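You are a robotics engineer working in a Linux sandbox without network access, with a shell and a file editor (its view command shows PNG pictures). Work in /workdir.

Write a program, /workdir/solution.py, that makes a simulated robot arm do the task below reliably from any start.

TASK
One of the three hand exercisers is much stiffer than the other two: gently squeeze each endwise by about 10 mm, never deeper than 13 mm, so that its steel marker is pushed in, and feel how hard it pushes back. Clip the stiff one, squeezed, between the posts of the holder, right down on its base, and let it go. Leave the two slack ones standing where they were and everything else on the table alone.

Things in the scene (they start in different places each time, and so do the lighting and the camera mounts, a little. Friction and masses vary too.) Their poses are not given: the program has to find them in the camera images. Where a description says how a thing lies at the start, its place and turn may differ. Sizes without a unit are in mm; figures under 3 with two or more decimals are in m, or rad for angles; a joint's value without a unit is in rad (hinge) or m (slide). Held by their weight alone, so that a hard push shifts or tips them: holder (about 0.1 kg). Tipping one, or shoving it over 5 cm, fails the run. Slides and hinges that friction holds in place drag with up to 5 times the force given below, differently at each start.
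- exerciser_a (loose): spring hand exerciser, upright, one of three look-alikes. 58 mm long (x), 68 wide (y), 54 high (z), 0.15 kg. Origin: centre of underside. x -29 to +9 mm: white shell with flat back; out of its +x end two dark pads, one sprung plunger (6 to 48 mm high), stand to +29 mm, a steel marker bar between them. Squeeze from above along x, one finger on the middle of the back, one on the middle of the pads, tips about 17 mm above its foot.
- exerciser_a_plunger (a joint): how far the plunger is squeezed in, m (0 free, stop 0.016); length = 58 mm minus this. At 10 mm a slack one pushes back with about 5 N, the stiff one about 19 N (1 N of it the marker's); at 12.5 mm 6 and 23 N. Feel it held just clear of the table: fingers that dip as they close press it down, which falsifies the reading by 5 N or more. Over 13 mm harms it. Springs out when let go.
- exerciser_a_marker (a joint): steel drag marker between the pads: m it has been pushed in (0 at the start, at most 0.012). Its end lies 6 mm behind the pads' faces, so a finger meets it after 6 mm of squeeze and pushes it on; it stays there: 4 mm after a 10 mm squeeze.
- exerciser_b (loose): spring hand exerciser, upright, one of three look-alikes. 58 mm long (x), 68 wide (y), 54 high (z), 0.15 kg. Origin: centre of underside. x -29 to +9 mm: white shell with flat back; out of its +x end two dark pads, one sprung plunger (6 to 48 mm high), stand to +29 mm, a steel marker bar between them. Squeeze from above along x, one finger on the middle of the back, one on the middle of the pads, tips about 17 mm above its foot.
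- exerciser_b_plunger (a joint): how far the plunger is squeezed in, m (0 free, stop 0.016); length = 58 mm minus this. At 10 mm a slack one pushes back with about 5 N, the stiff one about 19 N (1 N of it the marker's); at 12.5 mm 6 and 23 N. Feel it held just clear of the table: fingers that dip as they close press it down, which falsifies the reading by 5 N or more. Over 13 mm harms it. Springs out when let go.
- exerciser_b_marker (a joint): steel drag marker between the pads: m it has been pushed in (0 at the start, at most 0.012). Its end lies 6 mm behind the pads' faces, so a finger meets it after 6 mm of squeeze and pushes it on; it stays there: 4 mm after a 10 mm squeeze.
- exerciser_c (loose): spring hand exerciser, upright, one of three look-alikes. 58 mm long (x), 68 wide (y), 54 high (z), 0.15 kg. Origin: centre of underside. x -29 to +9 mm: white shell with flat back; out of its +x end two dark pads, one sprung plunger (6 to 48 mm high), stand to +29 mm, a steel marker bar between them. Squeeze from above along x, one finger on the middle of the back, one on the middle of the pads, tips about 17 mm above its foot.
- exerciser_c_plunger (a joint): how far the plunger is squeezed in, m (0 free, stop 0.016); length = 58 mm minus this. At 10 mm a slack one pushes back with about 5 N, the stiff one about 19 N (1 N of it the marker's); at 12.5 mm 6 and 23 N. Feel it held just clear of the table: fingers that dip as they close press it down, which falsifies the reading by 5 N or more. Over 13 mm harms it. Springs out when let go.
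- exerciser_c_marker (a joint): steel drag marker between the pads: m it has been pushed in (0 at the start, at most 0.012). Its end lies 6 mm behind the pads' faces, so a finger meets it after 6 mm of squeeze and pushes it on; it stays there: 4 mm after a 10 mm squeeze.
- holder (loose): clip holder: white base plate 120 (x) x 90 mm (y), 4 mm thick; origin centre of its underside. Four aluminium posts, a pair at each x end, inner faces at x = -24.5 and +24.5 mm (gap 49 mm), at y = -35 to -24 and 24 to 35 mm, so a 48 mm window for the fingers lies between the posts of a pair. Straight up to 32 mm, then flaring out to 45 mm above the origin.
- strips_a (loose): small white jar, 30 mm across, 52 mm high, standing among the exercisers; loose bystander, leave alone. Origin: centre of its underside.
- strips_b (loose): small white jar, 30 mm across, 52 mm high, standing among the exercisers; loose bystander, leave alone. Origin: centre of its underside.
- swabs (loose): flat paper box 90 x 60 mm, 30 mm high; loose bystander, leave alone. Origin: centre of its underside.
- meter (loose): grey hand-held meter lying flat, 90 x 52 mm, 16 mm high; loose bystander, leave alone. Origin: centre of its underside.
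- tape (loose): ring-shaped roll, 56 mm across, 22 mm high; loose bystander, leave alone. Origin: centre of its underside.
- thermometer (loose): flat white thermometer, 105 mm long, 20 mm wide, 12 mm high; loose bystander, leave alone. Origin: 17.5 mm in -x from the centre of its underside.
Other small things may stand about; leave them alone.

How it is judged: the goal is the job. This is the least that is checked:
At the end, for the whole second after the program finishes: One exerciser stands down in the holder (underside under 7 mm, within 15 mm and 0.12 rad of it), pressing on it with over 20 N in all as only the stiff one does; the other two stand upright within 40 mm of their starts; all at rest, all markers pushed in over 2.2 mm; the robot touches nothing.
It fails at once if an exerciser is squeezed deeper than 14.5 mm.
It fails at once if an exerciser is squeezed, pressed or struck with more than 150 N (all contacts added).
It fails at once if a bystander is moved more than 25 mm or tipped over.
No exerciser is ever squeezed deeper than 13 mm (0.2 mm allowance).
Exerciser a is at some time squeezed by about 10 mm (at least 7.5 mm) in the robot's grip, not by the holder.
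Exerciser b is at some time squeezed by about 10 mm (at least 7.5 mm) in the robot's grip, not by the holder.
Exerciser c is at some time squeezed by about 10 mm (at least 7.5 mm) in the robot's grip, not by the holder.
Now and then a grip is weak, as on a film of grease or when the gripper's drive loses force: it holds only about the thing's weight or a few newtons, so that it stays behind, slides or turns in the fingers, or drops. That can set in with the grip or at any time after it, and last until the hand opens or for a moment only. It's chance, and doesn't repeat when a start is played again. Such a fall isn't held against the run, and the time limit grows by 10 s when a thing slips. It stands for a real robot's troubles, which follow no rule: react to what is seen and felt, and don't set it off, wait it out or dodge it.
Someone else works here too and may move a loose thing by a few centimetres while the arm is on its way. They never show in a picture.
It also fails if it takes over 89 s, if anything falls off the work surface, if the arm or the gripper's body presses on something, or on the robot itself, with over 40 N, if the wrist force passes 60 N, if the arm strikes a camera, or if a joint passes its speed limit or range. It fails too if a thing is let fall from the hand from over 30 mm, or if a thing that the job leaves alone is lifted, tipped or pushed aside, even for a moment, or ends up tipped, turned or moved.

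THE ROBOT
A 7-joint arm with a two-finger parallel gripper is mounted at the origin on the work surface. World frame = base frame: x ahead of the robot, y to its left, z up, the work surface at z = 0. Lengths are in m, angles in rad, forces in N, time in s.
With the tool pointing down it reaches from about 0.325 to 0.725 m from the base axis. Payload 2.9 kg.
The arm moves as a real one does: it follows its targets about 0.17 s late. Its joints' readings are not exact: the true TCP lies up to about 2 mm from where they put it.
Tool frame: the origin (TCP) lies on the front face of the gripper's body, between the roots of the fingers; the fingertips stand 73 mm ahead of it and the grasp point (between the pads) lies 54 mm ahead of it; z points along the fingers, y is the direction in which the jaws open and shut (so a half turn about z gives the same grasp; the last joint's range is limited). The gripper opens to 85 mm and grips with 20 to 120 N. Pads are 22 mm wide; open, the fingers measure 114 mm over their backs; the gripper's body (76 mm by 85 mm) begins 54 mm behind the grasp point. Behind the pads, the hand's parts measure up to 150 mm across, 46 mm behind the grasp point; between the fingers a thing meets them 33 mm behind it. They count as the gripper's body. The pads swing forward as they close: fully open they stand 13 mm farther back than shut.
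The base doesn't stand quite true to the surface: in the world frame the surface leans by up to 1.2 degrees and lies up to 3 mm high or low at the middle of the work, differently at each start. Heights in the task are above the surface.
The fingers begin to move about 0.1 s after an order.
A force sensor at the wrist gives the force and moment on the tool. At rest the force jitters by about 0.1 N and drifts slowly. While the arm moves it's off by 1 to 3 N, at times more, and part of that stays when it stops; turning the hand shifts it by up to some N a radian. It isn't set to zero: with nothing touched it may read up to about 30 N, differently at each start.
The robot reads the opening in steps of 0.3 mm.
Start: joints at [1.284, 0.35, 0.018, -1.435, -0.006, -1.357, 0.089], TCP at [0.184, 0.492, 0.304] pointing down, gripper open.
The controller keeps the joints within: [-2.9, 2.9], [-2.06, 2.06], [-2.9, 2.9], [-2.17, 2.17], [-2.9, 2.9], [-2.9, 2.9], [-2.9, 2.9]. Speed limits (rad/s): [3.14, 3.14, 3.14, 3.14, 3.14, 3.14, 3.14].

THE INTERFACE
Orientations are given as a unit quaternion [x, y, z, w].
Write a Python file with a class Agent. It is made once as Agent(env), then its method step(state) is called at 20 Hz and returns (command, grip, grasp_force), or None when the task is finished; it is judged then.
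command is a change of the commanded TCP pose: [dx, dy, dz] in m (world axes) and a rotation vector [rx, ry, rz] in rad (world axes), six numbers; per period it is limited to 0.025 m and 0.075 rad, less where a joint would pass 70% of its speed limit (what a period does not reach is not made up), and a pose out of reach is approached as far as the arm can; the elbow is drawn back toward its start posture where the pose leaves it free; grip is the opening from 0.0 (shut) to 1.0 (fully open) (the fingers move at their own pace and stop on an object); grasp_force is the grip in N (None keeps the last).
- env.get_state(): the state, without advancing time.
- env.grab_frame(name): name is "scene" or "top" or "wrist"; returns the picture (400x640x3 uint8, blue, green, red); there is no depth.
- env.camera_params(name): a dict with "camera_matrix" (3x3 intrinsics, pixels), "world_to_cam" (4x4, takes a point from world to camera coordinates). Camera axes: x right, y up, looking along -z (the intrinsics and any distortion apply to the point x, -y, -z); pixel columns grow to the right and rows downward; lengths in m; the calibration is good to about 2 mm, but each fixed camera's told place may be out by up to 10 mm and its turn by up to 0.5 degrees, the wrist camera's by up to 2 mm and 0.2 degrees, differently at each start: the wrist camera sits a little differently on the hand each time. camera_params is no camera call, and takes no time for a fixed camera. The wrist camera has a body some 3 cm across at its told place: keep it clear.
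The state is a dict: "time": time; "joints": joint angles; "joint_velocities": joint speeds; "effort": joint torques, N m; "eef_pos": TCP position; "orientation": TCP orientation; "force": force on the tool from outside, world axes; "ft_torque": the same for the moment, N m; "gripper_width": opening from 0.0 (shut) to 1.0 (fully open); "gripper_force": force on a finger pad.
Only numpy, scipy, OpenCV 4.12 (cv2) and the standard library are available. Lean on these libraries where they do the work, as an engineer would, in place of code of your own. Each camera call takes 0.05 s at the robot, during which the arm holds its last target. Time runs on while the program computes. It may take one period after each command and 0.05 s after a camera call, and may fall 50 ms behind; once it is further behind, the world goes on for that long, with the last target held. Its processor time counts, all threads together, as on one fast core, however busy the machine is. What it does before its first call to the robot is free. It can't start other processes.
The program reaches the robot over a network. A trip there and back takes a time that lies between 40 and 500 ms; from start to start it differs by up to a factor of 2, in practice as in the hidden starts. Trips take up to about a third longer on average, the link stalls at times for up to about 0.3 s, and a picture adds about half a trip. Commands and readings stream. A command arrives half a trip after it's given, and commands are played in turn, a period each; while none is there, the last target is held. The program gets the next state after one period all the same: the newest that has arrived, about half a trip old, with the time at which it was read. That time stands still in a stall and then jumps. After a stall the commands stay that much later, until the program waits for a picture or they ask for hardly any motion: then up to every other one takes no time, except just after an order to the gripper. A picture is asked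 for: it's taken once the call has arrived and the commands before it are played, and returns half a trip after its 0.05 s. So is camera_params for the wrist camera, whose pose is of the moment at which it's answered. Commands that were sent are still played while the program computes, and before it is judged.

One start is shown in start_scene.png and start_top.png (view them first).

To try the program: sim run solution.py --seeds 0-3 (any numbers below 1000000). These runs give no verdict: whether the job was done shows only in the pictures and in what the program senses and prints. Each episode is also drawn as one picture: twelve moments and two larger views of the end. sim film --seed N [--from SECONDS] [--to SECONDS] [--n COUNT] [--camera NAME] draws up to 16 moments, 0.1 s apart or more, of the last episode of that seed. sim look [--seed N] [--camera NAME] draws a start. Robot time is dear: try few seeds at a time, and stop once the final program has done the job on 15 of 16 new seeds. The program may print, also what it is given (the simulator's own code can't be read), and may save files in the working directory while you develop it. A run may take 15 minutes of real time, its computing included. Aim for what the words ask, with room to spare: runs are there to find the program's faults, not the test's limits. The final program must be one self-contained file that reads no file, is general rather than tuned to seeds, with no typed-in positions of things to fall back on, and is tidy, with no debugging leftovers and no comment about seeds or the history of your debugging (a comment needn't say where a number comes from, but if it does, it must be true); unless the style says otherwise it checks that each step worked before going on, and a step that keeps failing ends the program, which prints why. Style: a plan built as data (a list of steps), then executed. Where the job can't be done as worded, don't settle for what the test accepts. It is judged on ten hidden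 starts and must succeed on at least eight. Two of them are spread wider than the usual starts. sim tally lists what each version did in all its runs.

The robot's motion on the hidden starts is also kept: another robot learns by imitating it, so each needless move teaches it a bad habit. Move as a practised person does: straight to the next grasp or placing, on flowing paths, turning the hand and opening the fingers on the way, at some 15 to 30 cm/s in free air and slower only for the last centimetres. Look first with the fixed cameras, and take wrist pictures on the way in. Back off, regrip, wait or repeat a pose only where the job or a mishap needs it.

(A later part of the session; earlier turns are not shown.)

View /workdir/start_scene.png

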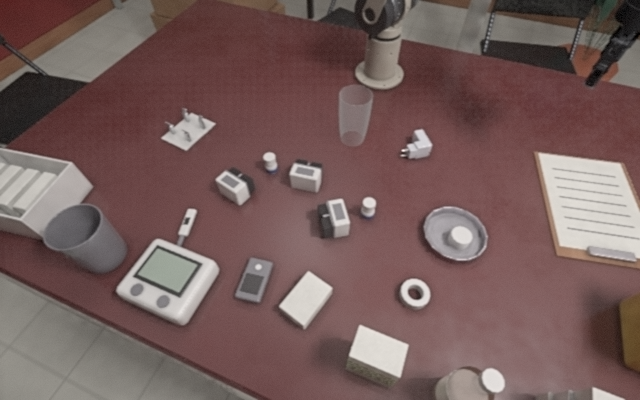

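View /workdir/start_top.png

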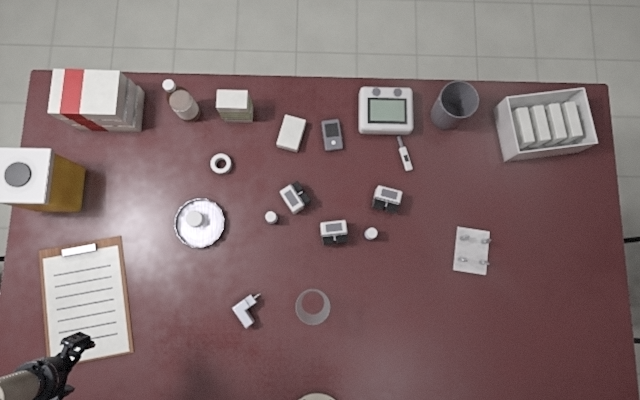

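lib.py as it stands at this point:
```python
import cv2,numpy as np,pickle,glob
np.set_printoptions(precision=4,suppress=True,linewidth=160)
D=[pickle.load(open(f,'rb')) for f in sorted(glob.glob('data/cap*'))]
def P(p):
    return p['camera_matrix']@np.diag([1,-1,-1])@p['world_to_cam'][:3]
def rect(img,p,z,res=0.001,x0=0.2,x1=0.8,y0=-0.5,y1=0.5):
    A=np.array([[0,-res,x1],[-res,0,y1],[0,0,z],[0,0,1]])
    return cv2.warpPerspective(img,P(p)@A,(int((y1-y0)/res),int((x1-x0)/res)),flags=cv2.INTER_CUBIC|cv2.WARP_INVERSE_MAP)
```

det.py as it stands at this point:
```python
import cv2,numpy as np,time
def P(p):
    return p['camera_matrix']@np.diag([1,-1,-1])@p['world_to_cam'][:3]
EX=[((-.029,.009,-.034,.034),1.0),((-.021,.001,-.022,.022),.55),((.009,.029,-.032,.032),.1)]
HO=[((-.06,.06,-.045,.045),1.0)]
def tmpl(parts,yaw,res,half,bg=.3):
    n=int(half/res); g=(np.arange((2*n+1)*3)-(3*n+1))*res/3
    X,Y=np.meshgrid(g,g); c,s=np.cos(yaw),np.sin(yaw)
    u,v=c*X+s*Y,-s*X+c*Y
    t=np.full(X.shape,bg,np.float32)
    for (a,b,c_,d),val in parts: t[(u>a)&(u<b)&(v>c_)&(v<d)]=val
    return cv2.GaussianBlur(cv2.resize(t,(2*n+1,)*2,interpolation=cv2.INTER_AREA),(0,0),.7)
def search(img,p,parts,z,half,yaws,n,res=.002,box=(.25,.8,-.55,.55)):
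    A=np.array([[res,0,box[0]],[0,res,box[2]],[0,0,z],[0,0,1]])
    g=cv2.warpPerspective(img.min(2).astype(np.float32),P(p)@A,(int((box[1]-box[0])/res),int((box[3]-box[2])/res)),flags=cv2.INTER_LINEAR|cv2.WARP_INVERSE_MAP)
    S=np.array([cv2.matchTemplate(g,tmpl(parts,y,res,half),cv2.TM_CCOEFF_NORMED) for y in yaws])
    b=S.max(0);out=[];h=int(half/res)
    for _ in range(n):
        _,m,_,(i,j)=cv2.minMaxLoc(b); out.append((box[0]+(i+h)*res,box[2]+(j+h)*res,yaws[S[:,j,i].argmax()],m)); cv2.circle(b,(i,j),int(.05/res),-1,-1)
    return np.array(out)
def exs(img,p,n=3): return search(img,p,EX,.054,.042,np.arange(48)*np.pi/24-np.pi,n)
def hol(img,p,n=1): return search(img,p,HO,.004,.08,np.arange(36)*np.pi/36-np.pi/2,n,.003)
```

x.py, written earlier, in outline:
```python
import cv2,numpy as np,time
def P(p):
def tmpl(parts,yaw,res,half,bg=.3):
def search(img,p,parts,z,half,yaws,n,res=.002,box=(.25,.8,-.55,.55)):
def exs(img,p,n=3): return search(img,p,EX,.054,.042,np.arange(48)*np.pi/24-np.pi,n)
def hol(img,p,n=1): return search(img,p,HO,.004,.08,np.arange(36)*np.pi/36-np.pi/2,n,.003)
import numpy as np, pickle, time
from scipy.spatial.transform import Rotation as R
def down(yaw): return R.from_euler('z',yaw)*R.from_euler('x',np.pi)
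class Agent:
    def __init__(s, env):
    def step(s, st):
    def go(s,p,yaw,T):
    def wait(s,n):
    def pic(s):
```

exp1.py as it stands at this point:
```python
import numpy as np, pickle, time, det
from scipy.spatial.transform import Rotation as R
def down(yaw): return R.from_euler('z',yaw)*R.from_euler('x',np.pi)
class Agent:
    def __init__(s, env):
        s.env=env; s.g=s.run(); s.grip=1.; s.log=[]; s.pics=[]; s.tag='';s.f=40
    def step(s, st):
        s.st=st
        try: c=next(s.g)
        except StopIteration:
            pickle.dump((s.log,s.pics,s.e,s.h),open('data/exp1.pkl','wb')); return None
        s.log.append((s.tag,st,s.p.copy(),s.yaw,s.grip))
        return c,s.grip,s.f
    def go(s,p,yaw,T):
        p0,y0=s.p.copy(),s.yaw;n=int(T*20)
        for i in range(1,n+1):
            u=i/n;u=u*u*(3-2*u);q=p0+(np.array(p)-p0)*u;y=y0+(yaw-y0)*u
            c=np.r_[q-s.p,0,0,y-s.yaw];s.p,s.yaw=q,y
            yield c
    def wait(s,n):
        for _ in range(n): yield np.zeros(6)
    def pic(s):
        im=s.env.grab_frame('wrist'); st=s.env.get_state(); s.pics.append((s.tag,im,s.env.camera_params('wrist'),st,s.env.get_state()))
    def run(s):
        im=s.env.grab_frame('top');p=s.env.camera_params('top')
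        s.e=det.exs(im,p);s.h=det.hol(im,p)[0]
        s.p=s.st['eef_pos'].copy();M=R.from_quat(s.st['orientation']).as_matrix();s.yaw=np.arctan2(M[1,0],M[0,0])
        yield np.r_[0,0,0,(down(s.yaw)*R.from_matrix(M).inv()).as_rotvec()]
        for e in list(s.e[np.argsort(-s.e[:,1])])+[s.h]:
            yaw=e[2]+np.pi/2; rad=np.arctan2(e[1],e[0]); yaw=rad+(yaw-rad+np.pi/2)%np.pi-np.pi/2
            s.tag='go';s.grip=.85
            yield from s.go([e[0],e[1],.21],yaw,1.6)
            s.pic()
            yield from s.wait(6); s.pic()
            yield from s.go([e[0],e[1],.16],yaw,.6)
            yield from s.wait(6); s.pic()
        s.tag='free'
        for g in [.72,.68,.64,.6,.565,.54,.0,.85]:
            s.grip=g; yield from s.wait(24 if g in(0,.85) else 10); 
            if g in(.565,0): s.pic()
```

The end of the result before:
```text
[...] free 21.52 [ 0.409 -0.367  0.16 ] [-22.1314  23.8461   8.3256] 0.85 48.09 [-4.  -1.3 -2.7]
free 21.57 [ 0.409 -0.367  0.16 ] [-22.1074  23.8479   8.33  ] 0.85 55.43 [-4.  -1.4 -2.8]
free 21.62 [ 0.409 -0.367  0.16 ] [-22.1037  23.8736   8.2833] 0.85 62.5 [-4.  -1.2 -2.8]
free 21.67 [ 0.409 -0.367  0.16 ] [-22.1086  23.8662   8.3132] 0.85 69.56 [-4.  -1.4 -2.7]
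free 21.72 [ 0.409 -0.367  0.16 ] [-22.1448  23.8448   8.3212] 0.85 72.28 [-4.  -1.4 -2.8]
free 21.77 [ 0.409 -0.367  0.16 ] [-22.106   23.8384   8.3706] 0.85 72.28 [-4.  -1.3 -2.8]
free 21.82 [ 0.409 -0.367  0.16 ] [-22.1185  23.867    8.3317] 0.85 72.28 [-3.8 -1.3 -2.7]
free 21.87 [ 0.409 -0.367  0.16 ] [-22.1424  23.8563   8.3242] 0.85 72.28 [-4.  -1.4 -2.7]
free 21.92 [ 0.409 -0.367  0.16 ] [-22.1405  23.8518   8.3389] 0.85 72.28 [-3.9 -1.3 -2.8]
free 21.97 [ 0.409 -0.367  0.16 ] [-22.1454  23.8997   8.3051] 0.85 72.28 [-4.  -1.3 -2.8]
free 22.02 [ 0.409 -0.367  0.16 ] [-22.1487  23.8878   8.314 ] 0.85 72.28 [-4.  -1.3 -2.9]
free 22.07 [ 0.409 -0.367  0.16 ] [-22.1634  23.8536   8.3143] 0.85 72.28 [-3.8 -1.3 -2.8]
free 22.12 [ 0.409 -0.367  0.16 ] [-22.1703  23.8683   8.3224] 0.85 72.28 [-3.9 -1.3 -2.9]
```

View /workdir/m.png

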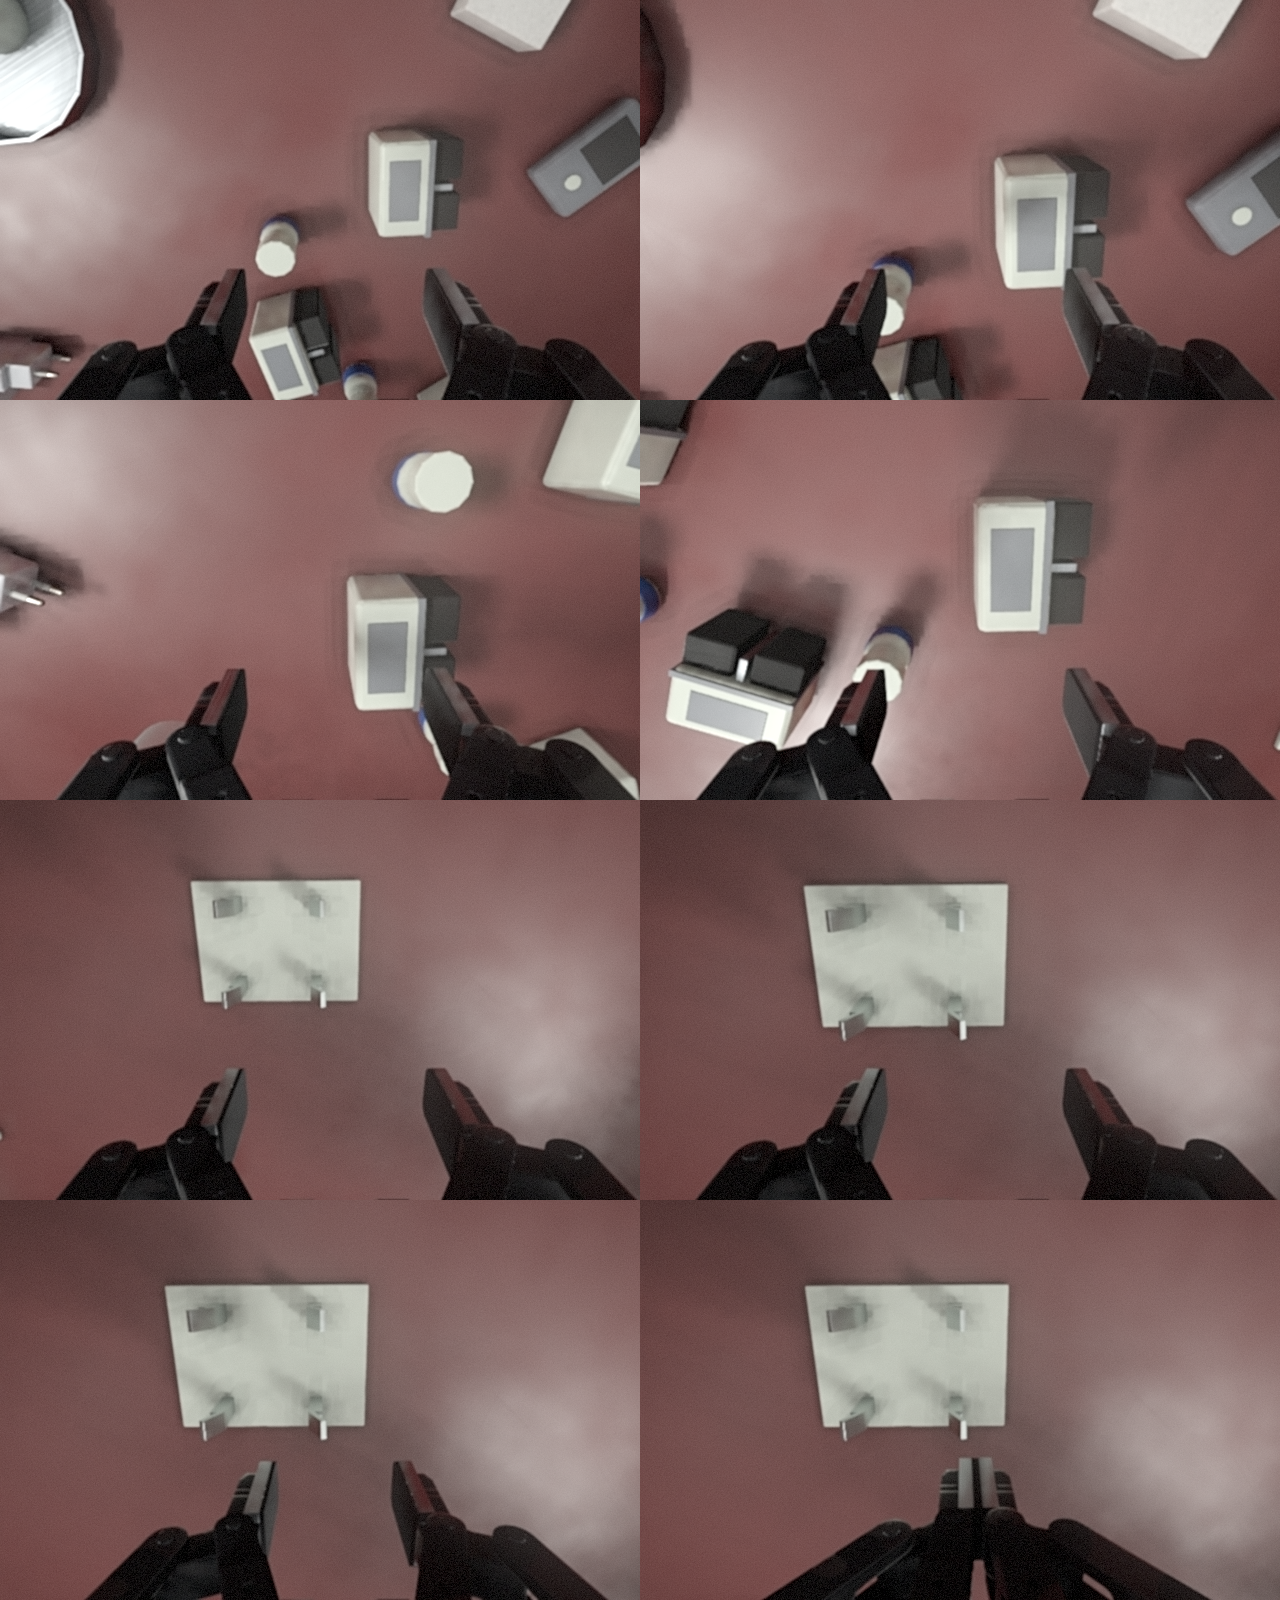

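```bash
cd /workdir; cat > t.py <<'E'
from lib import *
import det
from scipy.spatial.transform import Rotation as R
L,pics,e,h=pickle.load(open('data/exp1.pkl','rb'))
e=e[np.argsort(-e[:,1])]
out=[]
for k in [1,2,7,8]:
    _,im,p,s0,s1=pics[k]; E=e[k//3]
    r=det.search(im,p,det.EX,.054,.042,E[2]+np.arange(-10,11)*.02,1,.001,(E[0]-.08,E[0]+.08,E[1]-.08,E[1]+.08))[0]
    print(E,r)
    c,s=np.cos(r[2]),np.sin(r[2]);res=.000125
    A=np.array([[c,-s,r[0]],[s,c,r[1]],[0,0,.054],[0,0,1]])@np.array([[res,0,-.05],[0,-res,.05],[0,0,1]])
    o=cv2.warpPerspective(im,P(p)@A,(800,800),flags=cv2.INTER_CUBIC|cv2.WARP_INVERSE_MAP)
    g=o.astype(float).min(2)
    for nm,pr in (('x',g[280:340].mean(0)),('y',g[:,280:360].mean(1))):
        d=np.gradient(pr); from scipy.signal import find_peaks
        i=find_peaks(abs(d),height=1,distance=8)[0]; print(nm,[(round(j/8-50,2),round(d[j],1)) for j in i.tolist()])
    for i in range(0,800,80): o[i,::4]=(0,255,0);o[::4,i]=(0,255,0)
    out.append(o)
cv2.imwrite('m.png',np.vstack([np.hstack(out[:2]),np.hstack(out[2:])]))
for _,im,p,s0,s1 in pics[:6]:
    C=np.linalg.inv(p['world_to_cam'])
    for s in (s0,s1):
        T=np.eye(4);T[:3,:3]=R.from_quat(s['orientation']).as_matrix();T[:3,3]=s['eef_pos']
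        print(s['time'],s['eef_pos'],(np.linalg.inv(T)@C)[:3,3])
E
python3 t.py | sed 's/np.float64//g'
```

View /workdir/m.png

```text
[ 0.646   0.082  -0.7854  0.9392] [ 0.656   0.073  -0.7254  0.9037]
x [(-34.25, (-1.1)), (-31.5, (8.4)), (-30.25, (3.0)), (-26.25, (2.2)), (-23.0, (-1.2)), (-19.62, (-4.9)), (1.25, (5.9)), (6.5, (-4.7)), (10.5, (-8.4)), (11.75, (-1.6))]
y [(-48.12, (-1.2)), (-46.62, (-1.0)), (-45.38, (-1.2)), (-42.5, (2.7)), (-32.88, (5.2)), (-30.5, (2.0)), (-20.38, (-5.6)), (-18.62, (1.0)), (22.88, (4.5)), (33.88, (-7.7))]
[ 0.646   0.082  -0.7854  0.9392] [ 0.655   0.077  -0.7054  0.8701]
x [(-30.38, (9.5)), (-26.0, (-3.8)), (-24.62, (1.1)), (-23.25, (1.0)), (-18.75, (-4.6)), (1.0, (-1.3)), (2.38, (7.7)), (7.12, (-6.1)), (11.38, (-9.7)), (23.12, (-1.2)), (29.12, (1.2))]
y [(-47.12, (-1.1)), (-45.88, (-1.6)), (-43.25, (3.2)), (-41.62, (1.1)), (-40.5, (1.0)), (-39.25, (1.0)), (-32.25, (4.3)), (-29.75, (1.5)), (-19.62, (-5.7)), (-18.25, (1.5)), (23.25, (5.5)), (34.25, (-9.7))]
[ 0.536  -0.13   -1.7017  0.9442] [ 0.546  -0.139  -1.6817  0.9282]
x [(-29.88, (7.0)), (-28.0, (3.3)), (-26.75, (1.0)), (-21.75, (-6.0)), (-1.62, (-1.0)), (0.0, (6.1)), (5.12, (-5.8)), (10.0, (-8.0))]
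y [(-36.62, (3.2)), (-35.38, (1.9)), (-34.38, (3.4)), (-32.5, (4.2)), (-31.38, (2.5)), (-22.38, (-6.5)), (-20.75, (1.1)), (21.88, (5.8)), (33.12, (-9.4)), (35.0, (1.0))]
[ 0.536  -0.13   -1.7017  0.9442] [ 0.545  -0.14   -1.6817  0.9194]
x [(-29.62, (6.4)), (-28.25, (1.4)), (-27.25, (3.7)), (-25.25, (1.1)), (-21.25, (-7.7)), (-19.88, (1.2)), (-0.75, (-1.0)), (0.25, (7.2)), (5.25, (-6.6)), (9.75, (-9.1)), (28.12, (1.2))]
y [(-44.88, (-1.1)), (-36.75, (3.7)), (-33.88, (5.4)), (-31.75, (4.2)), (-21.62, (-8.0)), (-20.62, (1.5)), (21.88, (6.2)), (31.12, (1.0)), (33.38, (-11.5))]
2.4333 [0.6178 0.1021 0.2213] [ 0.0878 -0.0042 -0.0696]
2.55 [0.622  0.1025 0.2202] [ 0.0847 -0.0069 -0.0708]
3.0833 [0.6239 0.11   0.2177] [ 0.0834 -0.0043 -0.0706]
3.2 [0.6245 0.1074 0.2175] [ 0.0847 -0.007  -0.0708]
4.3417 [0.6239 0.1058 0.1681] [ 0.0847 -0.0069 -0.0704]
4.4583 [0.6239 0.1058 0.1677] [ 0.0847 -0.0069 -0.0708]
6.3 [0.4657 0.0663 0.218 ] [ 0.0839 -0.0081 -0.071 ]
6.4167 [0.4644 0.0661 0.2182] [ 0.0847 -0.0069 -0.0708]
6.95 [0.4639 0.0659 0.2183] [ 0.0847 -0.007  -0.0708]
7.075 [0.4638 0.0659 0.2183] [ 0.0847 -0.0069 -0.0708]
8.2083 [0.464  0.0657 0.1686] [ 0.0847 -0.007  -0.0707]
8.3333 [0.464  0.0658 0.1684] [ 0.0847 -0.0069 -0.0708]
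```

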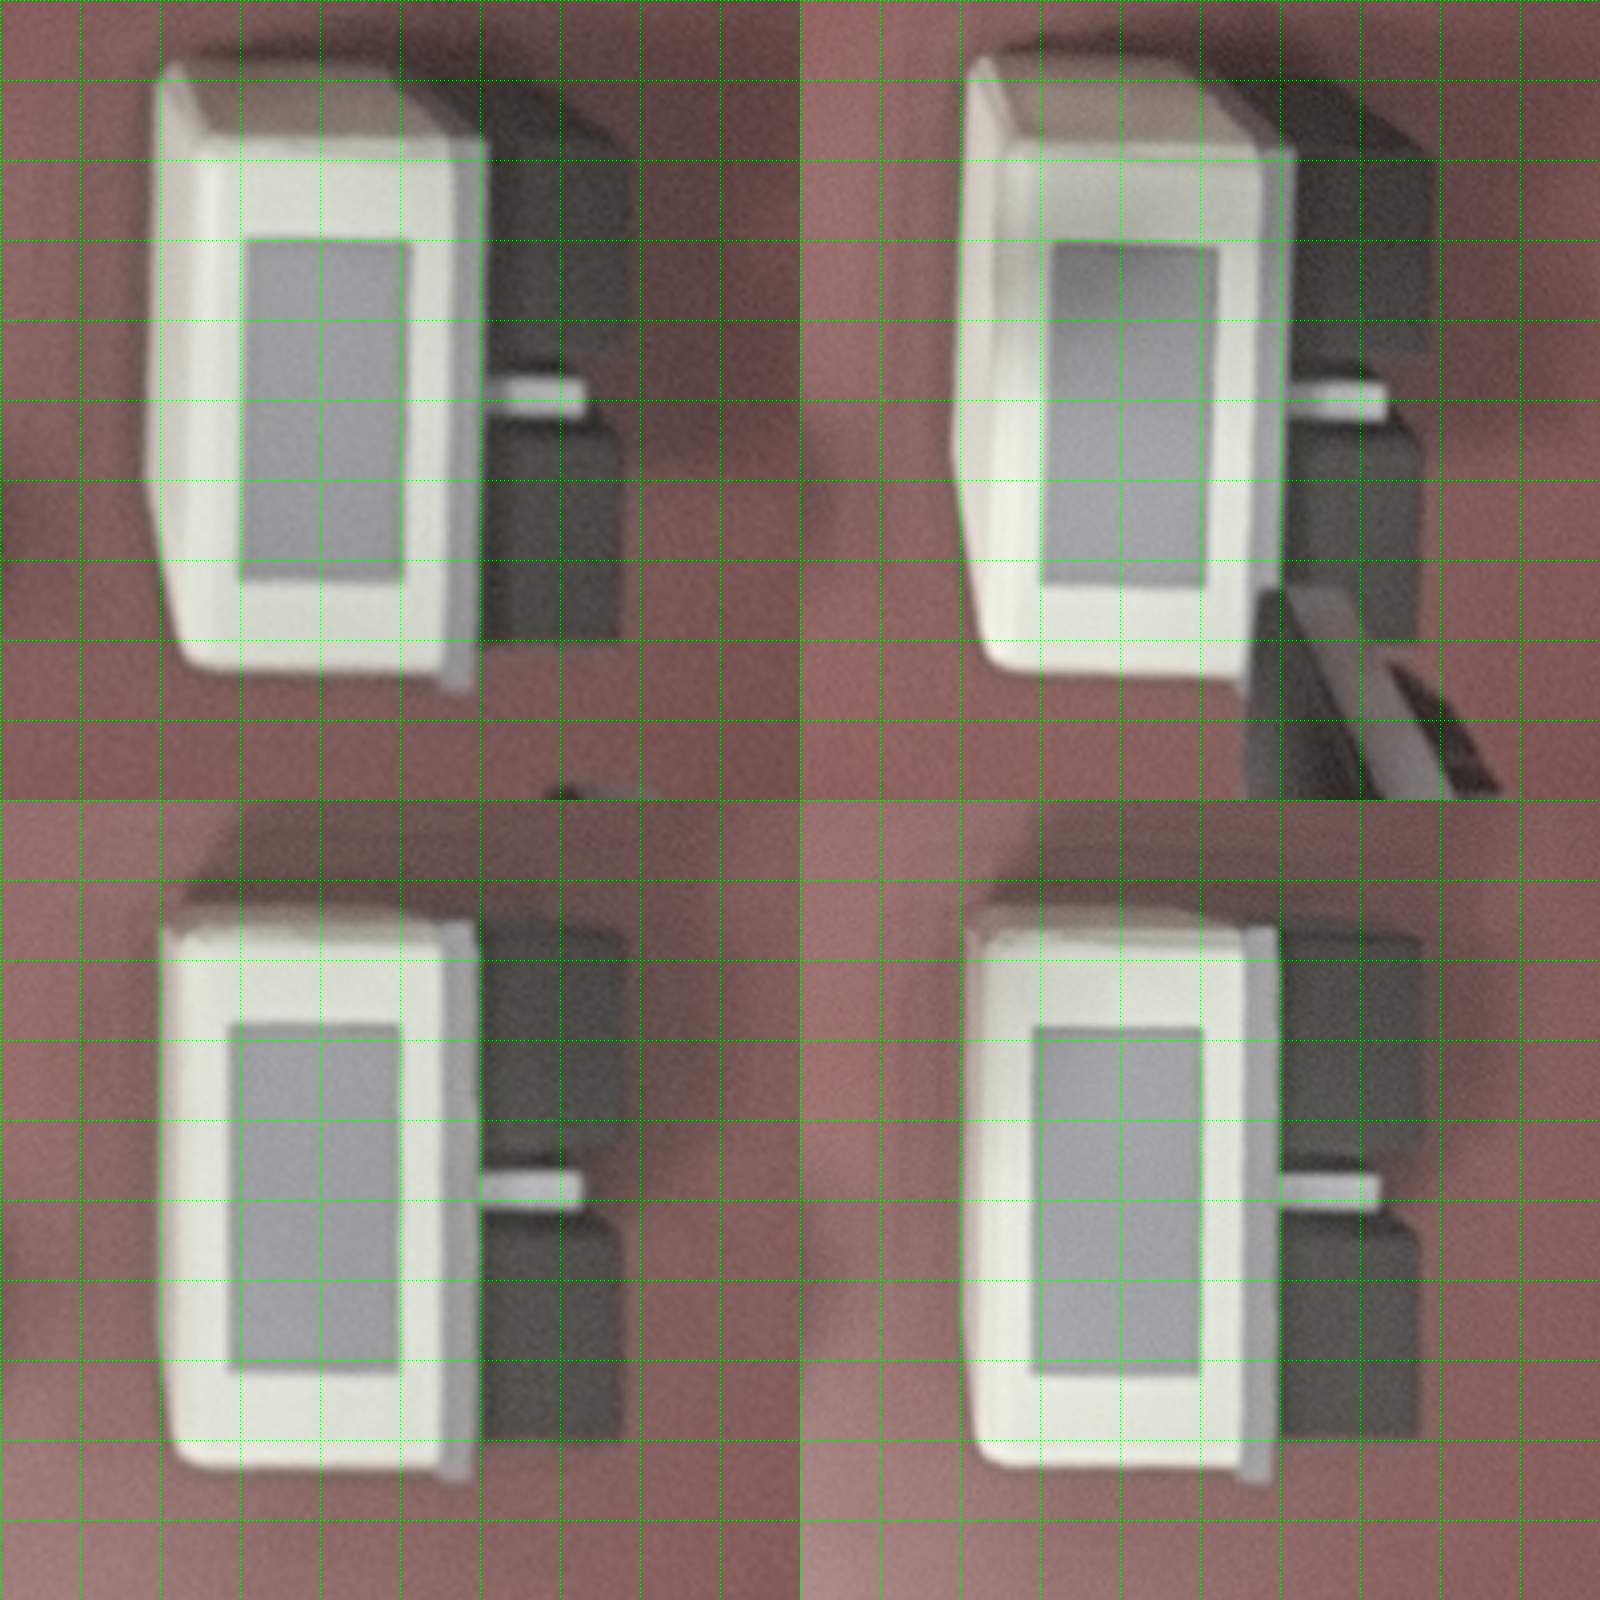

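```bash
cd /workdir; cat > core.py <<'E'
"""Feel three hand exercisers and clip the stiff one into the holder."""
from collections import Counter, namedtuple
from dataclasses import dataclass

import cv2
import numpy as np
from scipy.optimize import least_squares
from scipy.signal.windows import hann
from scipy.spatial.transform import Rotation

PERIOD = 0.05
FULL_OPENING = 0.085


def wrap(angle, period=2 * np.pi):
    return (angle + period / 2) % period - period / 2


def frame(position, rotation):
    matrix = np.eye(4)
    matrix[:3, :3], matrix[:3, 3] = rotation.as_matrix(), position
    return matrix


def thing_frame(pose):
    """Frame of a thing from x, y, z, yaw and, if given, roll about its x and pitch about its y."""
    yaw, roll, pitch = np.r_[pose[3:], 0, 0][:3]
    return frame(pose[:3], Rotation.from_euler("xyz", [roll, pitch, yaw]))


class Shape:
    def __init__(self, height, patches, edges, margin, cell, turn):
        self.height, self.cell = height, cell
        self.half = round(margin / cell)
        self.yaws = np.arange(-turn / 2, turn / 2, np.pi / 24)
        self.templates = [self._draw(patches, yaw) for yaw in self.yaws]
        self.points = np.vstack([np.linspace((*a, height), (*b, height), 16) for a, b, _ in edges])
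        self.normals = np.repeat([(*bright, 0.0) for _, _, bright in edges], 16, axis=0)
        self.edge = np.repeat(np.arange(len(edges)), 16)

    def _draw(self, patches, yaw):
        size = 2 * self.half + 1
        x, y = np.meshgrid(*[(np.arange(3 * size) - 3 * self.half - 1) * self.cell / 3] * 2)
        u, v = np.cos(yaw) * x + np.sin(yaw) * y, np.cos(yaw) * y - np.sin(yaw) * x
        canvas = np.full(x.shape, 0.3, np.float32)
        for x_low, x_high, half_width, brightness in patches:
            canvas[(u > x_low) & (u < x_high) & (abs(v) < half_width)] = brightness
        return cv2.GaussianBlur(cv2.resize(canvas, (size, size), interpolation=cv2.INTER_AREA), (0, 0), 0.7)


def rectangle_edges(x_low, x_high, half_width, bright_inside):
    s, inset = (1 if bright_inside else -1), 0.002
    return [((x_low, inset - half_width), (x_low, half_width - inset), (s, 0)),
            ((x_high, inset - half_width), (x_high, half_width - inset), (-s, 0)),
            ((x_low + inset, -half_width), (x_high - inset, -half_width), (0, s)),
            ((x_low + inset, half_width), (x_high - inset, half_width), (0, -s))]


EXERCISER = Shape(
    height=0.054, margin=0.042, cell=0.002, turn=2 * np.pi,
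    patches=[(-0.029, 0.005, 0.034, 1.0), (-0.022, 0.0, 0.022, 0.6),
             (0.005, 0.009, 0.034, 0.6), (0.009, 0.029, 0.032, 0.1)],
    edges=rectangle_edges(-0.0218, -0.0002, 0.0218, False) + [((0.0049, -0.028), (0.0049, 0.028), (-1, 0))])
HOLDER = Shape(
    height=0.004, margin=0.08, cell=0.003, turn=np.pi,
    patches=[(-0.06, 0.06, 0.045, 1.0)], edges=rectangle_edges(-0.06, 0.06, 0.045, True))


class View:
    def __init__(self, image, camera_matrix, world_to_cam):
        self.grey = image.min(axis=2).astype(np.float32)
        self.projection = camera_matrix @ np.diag([1.0, -1.0, -1.0]) @ world_to_cam[:3]

    def project(self, points, placed=np.eye(4)):
        matrix = self.projection @ placed
        pixels = points @ matrix[:, :3].T + matrix[:, 3]
        return pixels[..., :2] / pixels[..., 2:]

    def search(self, shape, centre, span, z, count):
        half = np.round(np.broadcast_to(span, 2) / shape.cell).astype(int)
        corner = centre[:2] - (half + shape.half) * shape.cell
        to_world = np.array([[shape.cell, 0, corner[0]], [0, shape.cell, corner[1]], [0, 0, z + shape.height], [0, 0, 1]])
        plan = cv2.warpPerspective(self.grey, self.projection @ to_world, tuple(2 * (half + shape.half) + 1),
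                                   flags=cv2.INTER_LINEAR | cv2.WARP_INVERSE_MAP, borderMode=cv2.BORDER_REPLICATE)
        scores = np.array([cv2.matchTemplate(plan, t, cv2.TM_CCOEFF_NORMED) for t in shape.templates])
        best, found = scores.max(axis=0), []
        for _ in range(count):
            _, score, _, (i, j) = cv2.minMaxLoc(best)
            x, y = corner + (np.array([i, j]) + shape.half) * shape.cell
            found.append((np.array([x, y, z, shape.yaws[scores[:, j, i].argmax()]]), score))
            cv2.circle(best, (i, j), round(0.045 / shape.cell), -1, -1)
        return found

    def fit(self, shape, pose, reaches=(0.004, 0.002, 0.001), hidden=None):
        for reach in reaches:
            placed = thing_frame(pose)
            offsets = np.linspace(-reach, reach, 41)
            rays = self.project(shape.points[:, None] + shape.normals[:, None] * offsets[:, None], placed)
            profile = cv2.remap(self.grey, rays.astype(np.float32), None, cv2.INTER_CUBIC, borderMode=cv2.BORDER_REPLICATE)
            slope = np.gradient(cv2.GaussianBlur(profile, (7, 1), 0), axis=1)
            peak = slope.argmax(axis=1)
            rows = np.arange(len(peak))
            seen = rays[rows, peak]
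            pitch = np.linalg.norm(rays[:, 1] - rays[:, 0], axis=1)
            usable = (peak > 1) & (peak < 39) & (slope[rows, peak] / pitch > 4)
            usable &= ((seen > 2) & (seen < np.array(self.grey.shape[::-1]) - 3)).all(axis=1)
            if usable.sum() < 12:
                return pose, 0.0
            along = self.project(shape.points + 0.001 * np.cross(shape.normals, [0, 0, 1]), placed) - rays[:, 20]
            across = along[:, ::-1] * [1, -1] / np.linalg.norm(along, axis=1, keepdims=True)

            def misfit(trial):
                return ((self.project(shape.points, thing_frame(trial)) - seen) * across).sum(axis=1)[usable]

            result = least_squares(misfit, pose, loss="cauchy", f_scale=0.5, x_scale=np.r_[[0.002] * 3, [0.05] * 3][:len(pose)], max_nfev=12)
            pose = result.x
        s=shape.edge[usable][abs(result.fun) < 0.8]
        self.dbg=(np.bincount(s,minlength=shape.edge.max()+1),[result.fun[shape.edge[usable]==k].mean().round(2) for k in np.unique(shape.edge[usable])])
        return pose, len(s) / len(usable)
E
cat > t.py <<'E'
from lib import *
from core import *
import time
L,pics,e,h=pickle.load(open('data/exp1.pkl','rb'))
e=list(e[np.argsort(-e[:,1])])+[h,h]
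for k in range(14):
    _,im,p,s0,s1=pics[k]; E=e[k//3]; sh=EXERCISER if k<9 else HOLDER
    t=time.process_time()
    v=View(im,p['camera_matrix'],p['world_to_cam'])
    c,sc=v.search(sh,E[:2],.06,0,1)[0];t1=time.process_time()
    q,f=v.fit(sh,c);t2=time.process_time();d=v.dbg
    print(k,c,round(sc,2),q,f,d,round(t1-t,3),round(t2-t1,3),v.fit(sh,np.r_[q,0,0])[0][2:])
E
python3 t.py | sed 's/np.float64//g'
```

```text
0 [ 0.67    0.068   0.     -0.6545] 0.89 [ 0.6692  0.0629 -0.0065 -0.7541] 1.0 (array([16, 16, 16, 16, 16]), [(0.24), (0.05), (-0.18), (-0.16), (-0.16)]) 0.084 0.033 [-0.0092 -0.7674 -0.0485 -0.0086]
1 [ 0.656   0.072   0.     -0.7854] 0.91 [ 0.6556  0.0692 -0.0042 -0.7481] 1.0 (array([16, 16, 16, 16, 16]), [(0.2), (0.09), (-0.19), (-0.19), (-0.24)]) 0.05 0.028 [-0.0059 -0.7558 -0.0374  0.0167]
2 [ 0.656   0.076   0.     -0.6545] 0.87 [ 0.6546  0.0722 -0.0035 -0.7353] 0.925 (array([16, 14, 15, 16, 13]), [(0.31), (0.18), (-0.21), (-0.16), (-0.22)]) 0.029 0.037 [-0.0061 -0.7514 -0.0387  0.0183]
3 [ 0.486   0.032   0.     -0.5236] 0.94 [ 0.4867  0.0322  0.0015 -0.4816] 1.0 (array([16, 16, 16, 16, 16]), [(0.16), (0.15), (-0.08), (-0.06), (0.07)]) 0.017 0.016 [ 0.0003 -0.4832 -0.0075  0.0226]
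4 [ 0.492   0.034   0.     -0.5236] 0.94 [ 0.4919  0.0327 -0.0007 -0.4907] 1.0 (array([16, 16, 16, 16, 16]), [(0.1), (0.07), (-0.1), (-0.11), (-0.09)]) 0.017 0.018 [-0.0016 -0.494  -0.013   0.0311]
5 [ 0.492   0.034   0.     -0.5236] 0.91 [ 0.4918  0.0332  0.0009 -0.4923] 0.9875 (array([15, 16, 16, 16, 16]), [(0.02), (-0.03), (-0.01), (0.03), (0.01)]) 0.017 0.019 [ 0.0013 -0.492   0.0064  0.0141]
6 [ 0.546  -0.146   0.     -1.7017] 0.95 [ 0.5471 -0.1449  0.004  -1.7204] 1.0 (array([16, 16, 16, 16, 16]), [(0.19), (0.0), (-0.07), (-0.06), (-0.18)]) 0.017 0.018 [ 0.0031 -1.725  -0.0234  0.0349]
7 [ 0.546  -0.14    0.     -1.7017] 0.94 [ 0.5467 -0.139   0.0023 -1.6819] 1.0 (array([16, 16, 16, 16, 16]), [(0.08), (-0.01), (-0.04), (-0.05), (-0.14)]) 0.017 0.021 [ 0.0018 -1.685  -0.0156  0.0129]
8 [ 0.544  -0.14    0.     -1.7017] 0.93 [ 0.5447 -0.1405 -0.0002 -1.6871] 0.9875 (array([16, 16, 15, 16, 16]), [(0.12), (0.02), (-0.19), (-0.13), (-0.14)]) 0.017 0.022 [-0.0003 -1.6884 -0.0034  0.0299]
9 [ 0.415  -0.388   0.     -0.2618] 0.92 [ 0.4149 -0.3887  0.008  -0.2266] 0.96875 (array([16, 16, 16, 14]), [(0.0), (-0.01), (0.0), (-0.03)]) 0.11 0.018 [ 0.008  -0.2266  0.0003  0.0072]
10 [ 0.421  -0.379   0.     -0.1309] 0.92 [ 0.4198 -0.3812  0.0077 -0.1705] 0.96875 (array([16, 16, 16, 14]), [(-0.02), (-0.02), (0.04), (0.03)]) 0.102 0.019 [ 0.0076 -0.1708 -0.0043  0.0005]
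11 [ 0.418  -0.379   0.     -0.1309] 0.91 [ 0.4186 -0.3798  0.0028 -0.1725] 0.9375 (array([16, 16, 16, 12]), [(-0.08), (-0.05), (0.05), (0.18)]) 0.108 0.018 [ 0.0028 -0.1719  0.0021  0.0023]
12 [ 0.421  -0.379   0.     -0.1309] 0.91 [ 0.4192 -0.3801  0.0052 -0.1716] 0.984375 (array([16, 16, 16, 15]), [(-0.02), (-0.03), (0.02), (0.06)]) 0.104 0.017 [ 0.005  -0.1721  0.0037 -0.0007]
13 [ 0.421  -0.379   0.     -0.1309] 0.91 [ 0.4192 -0.3801  0.005  -0.173 ] 0.96875 (array([16, 16, 16, 14]), [(-0.03), (-0.02), (0.03), (0.11)]) 0.104 0.018 [ 0.005  -0.1721  0.0062 -0.0013]
```

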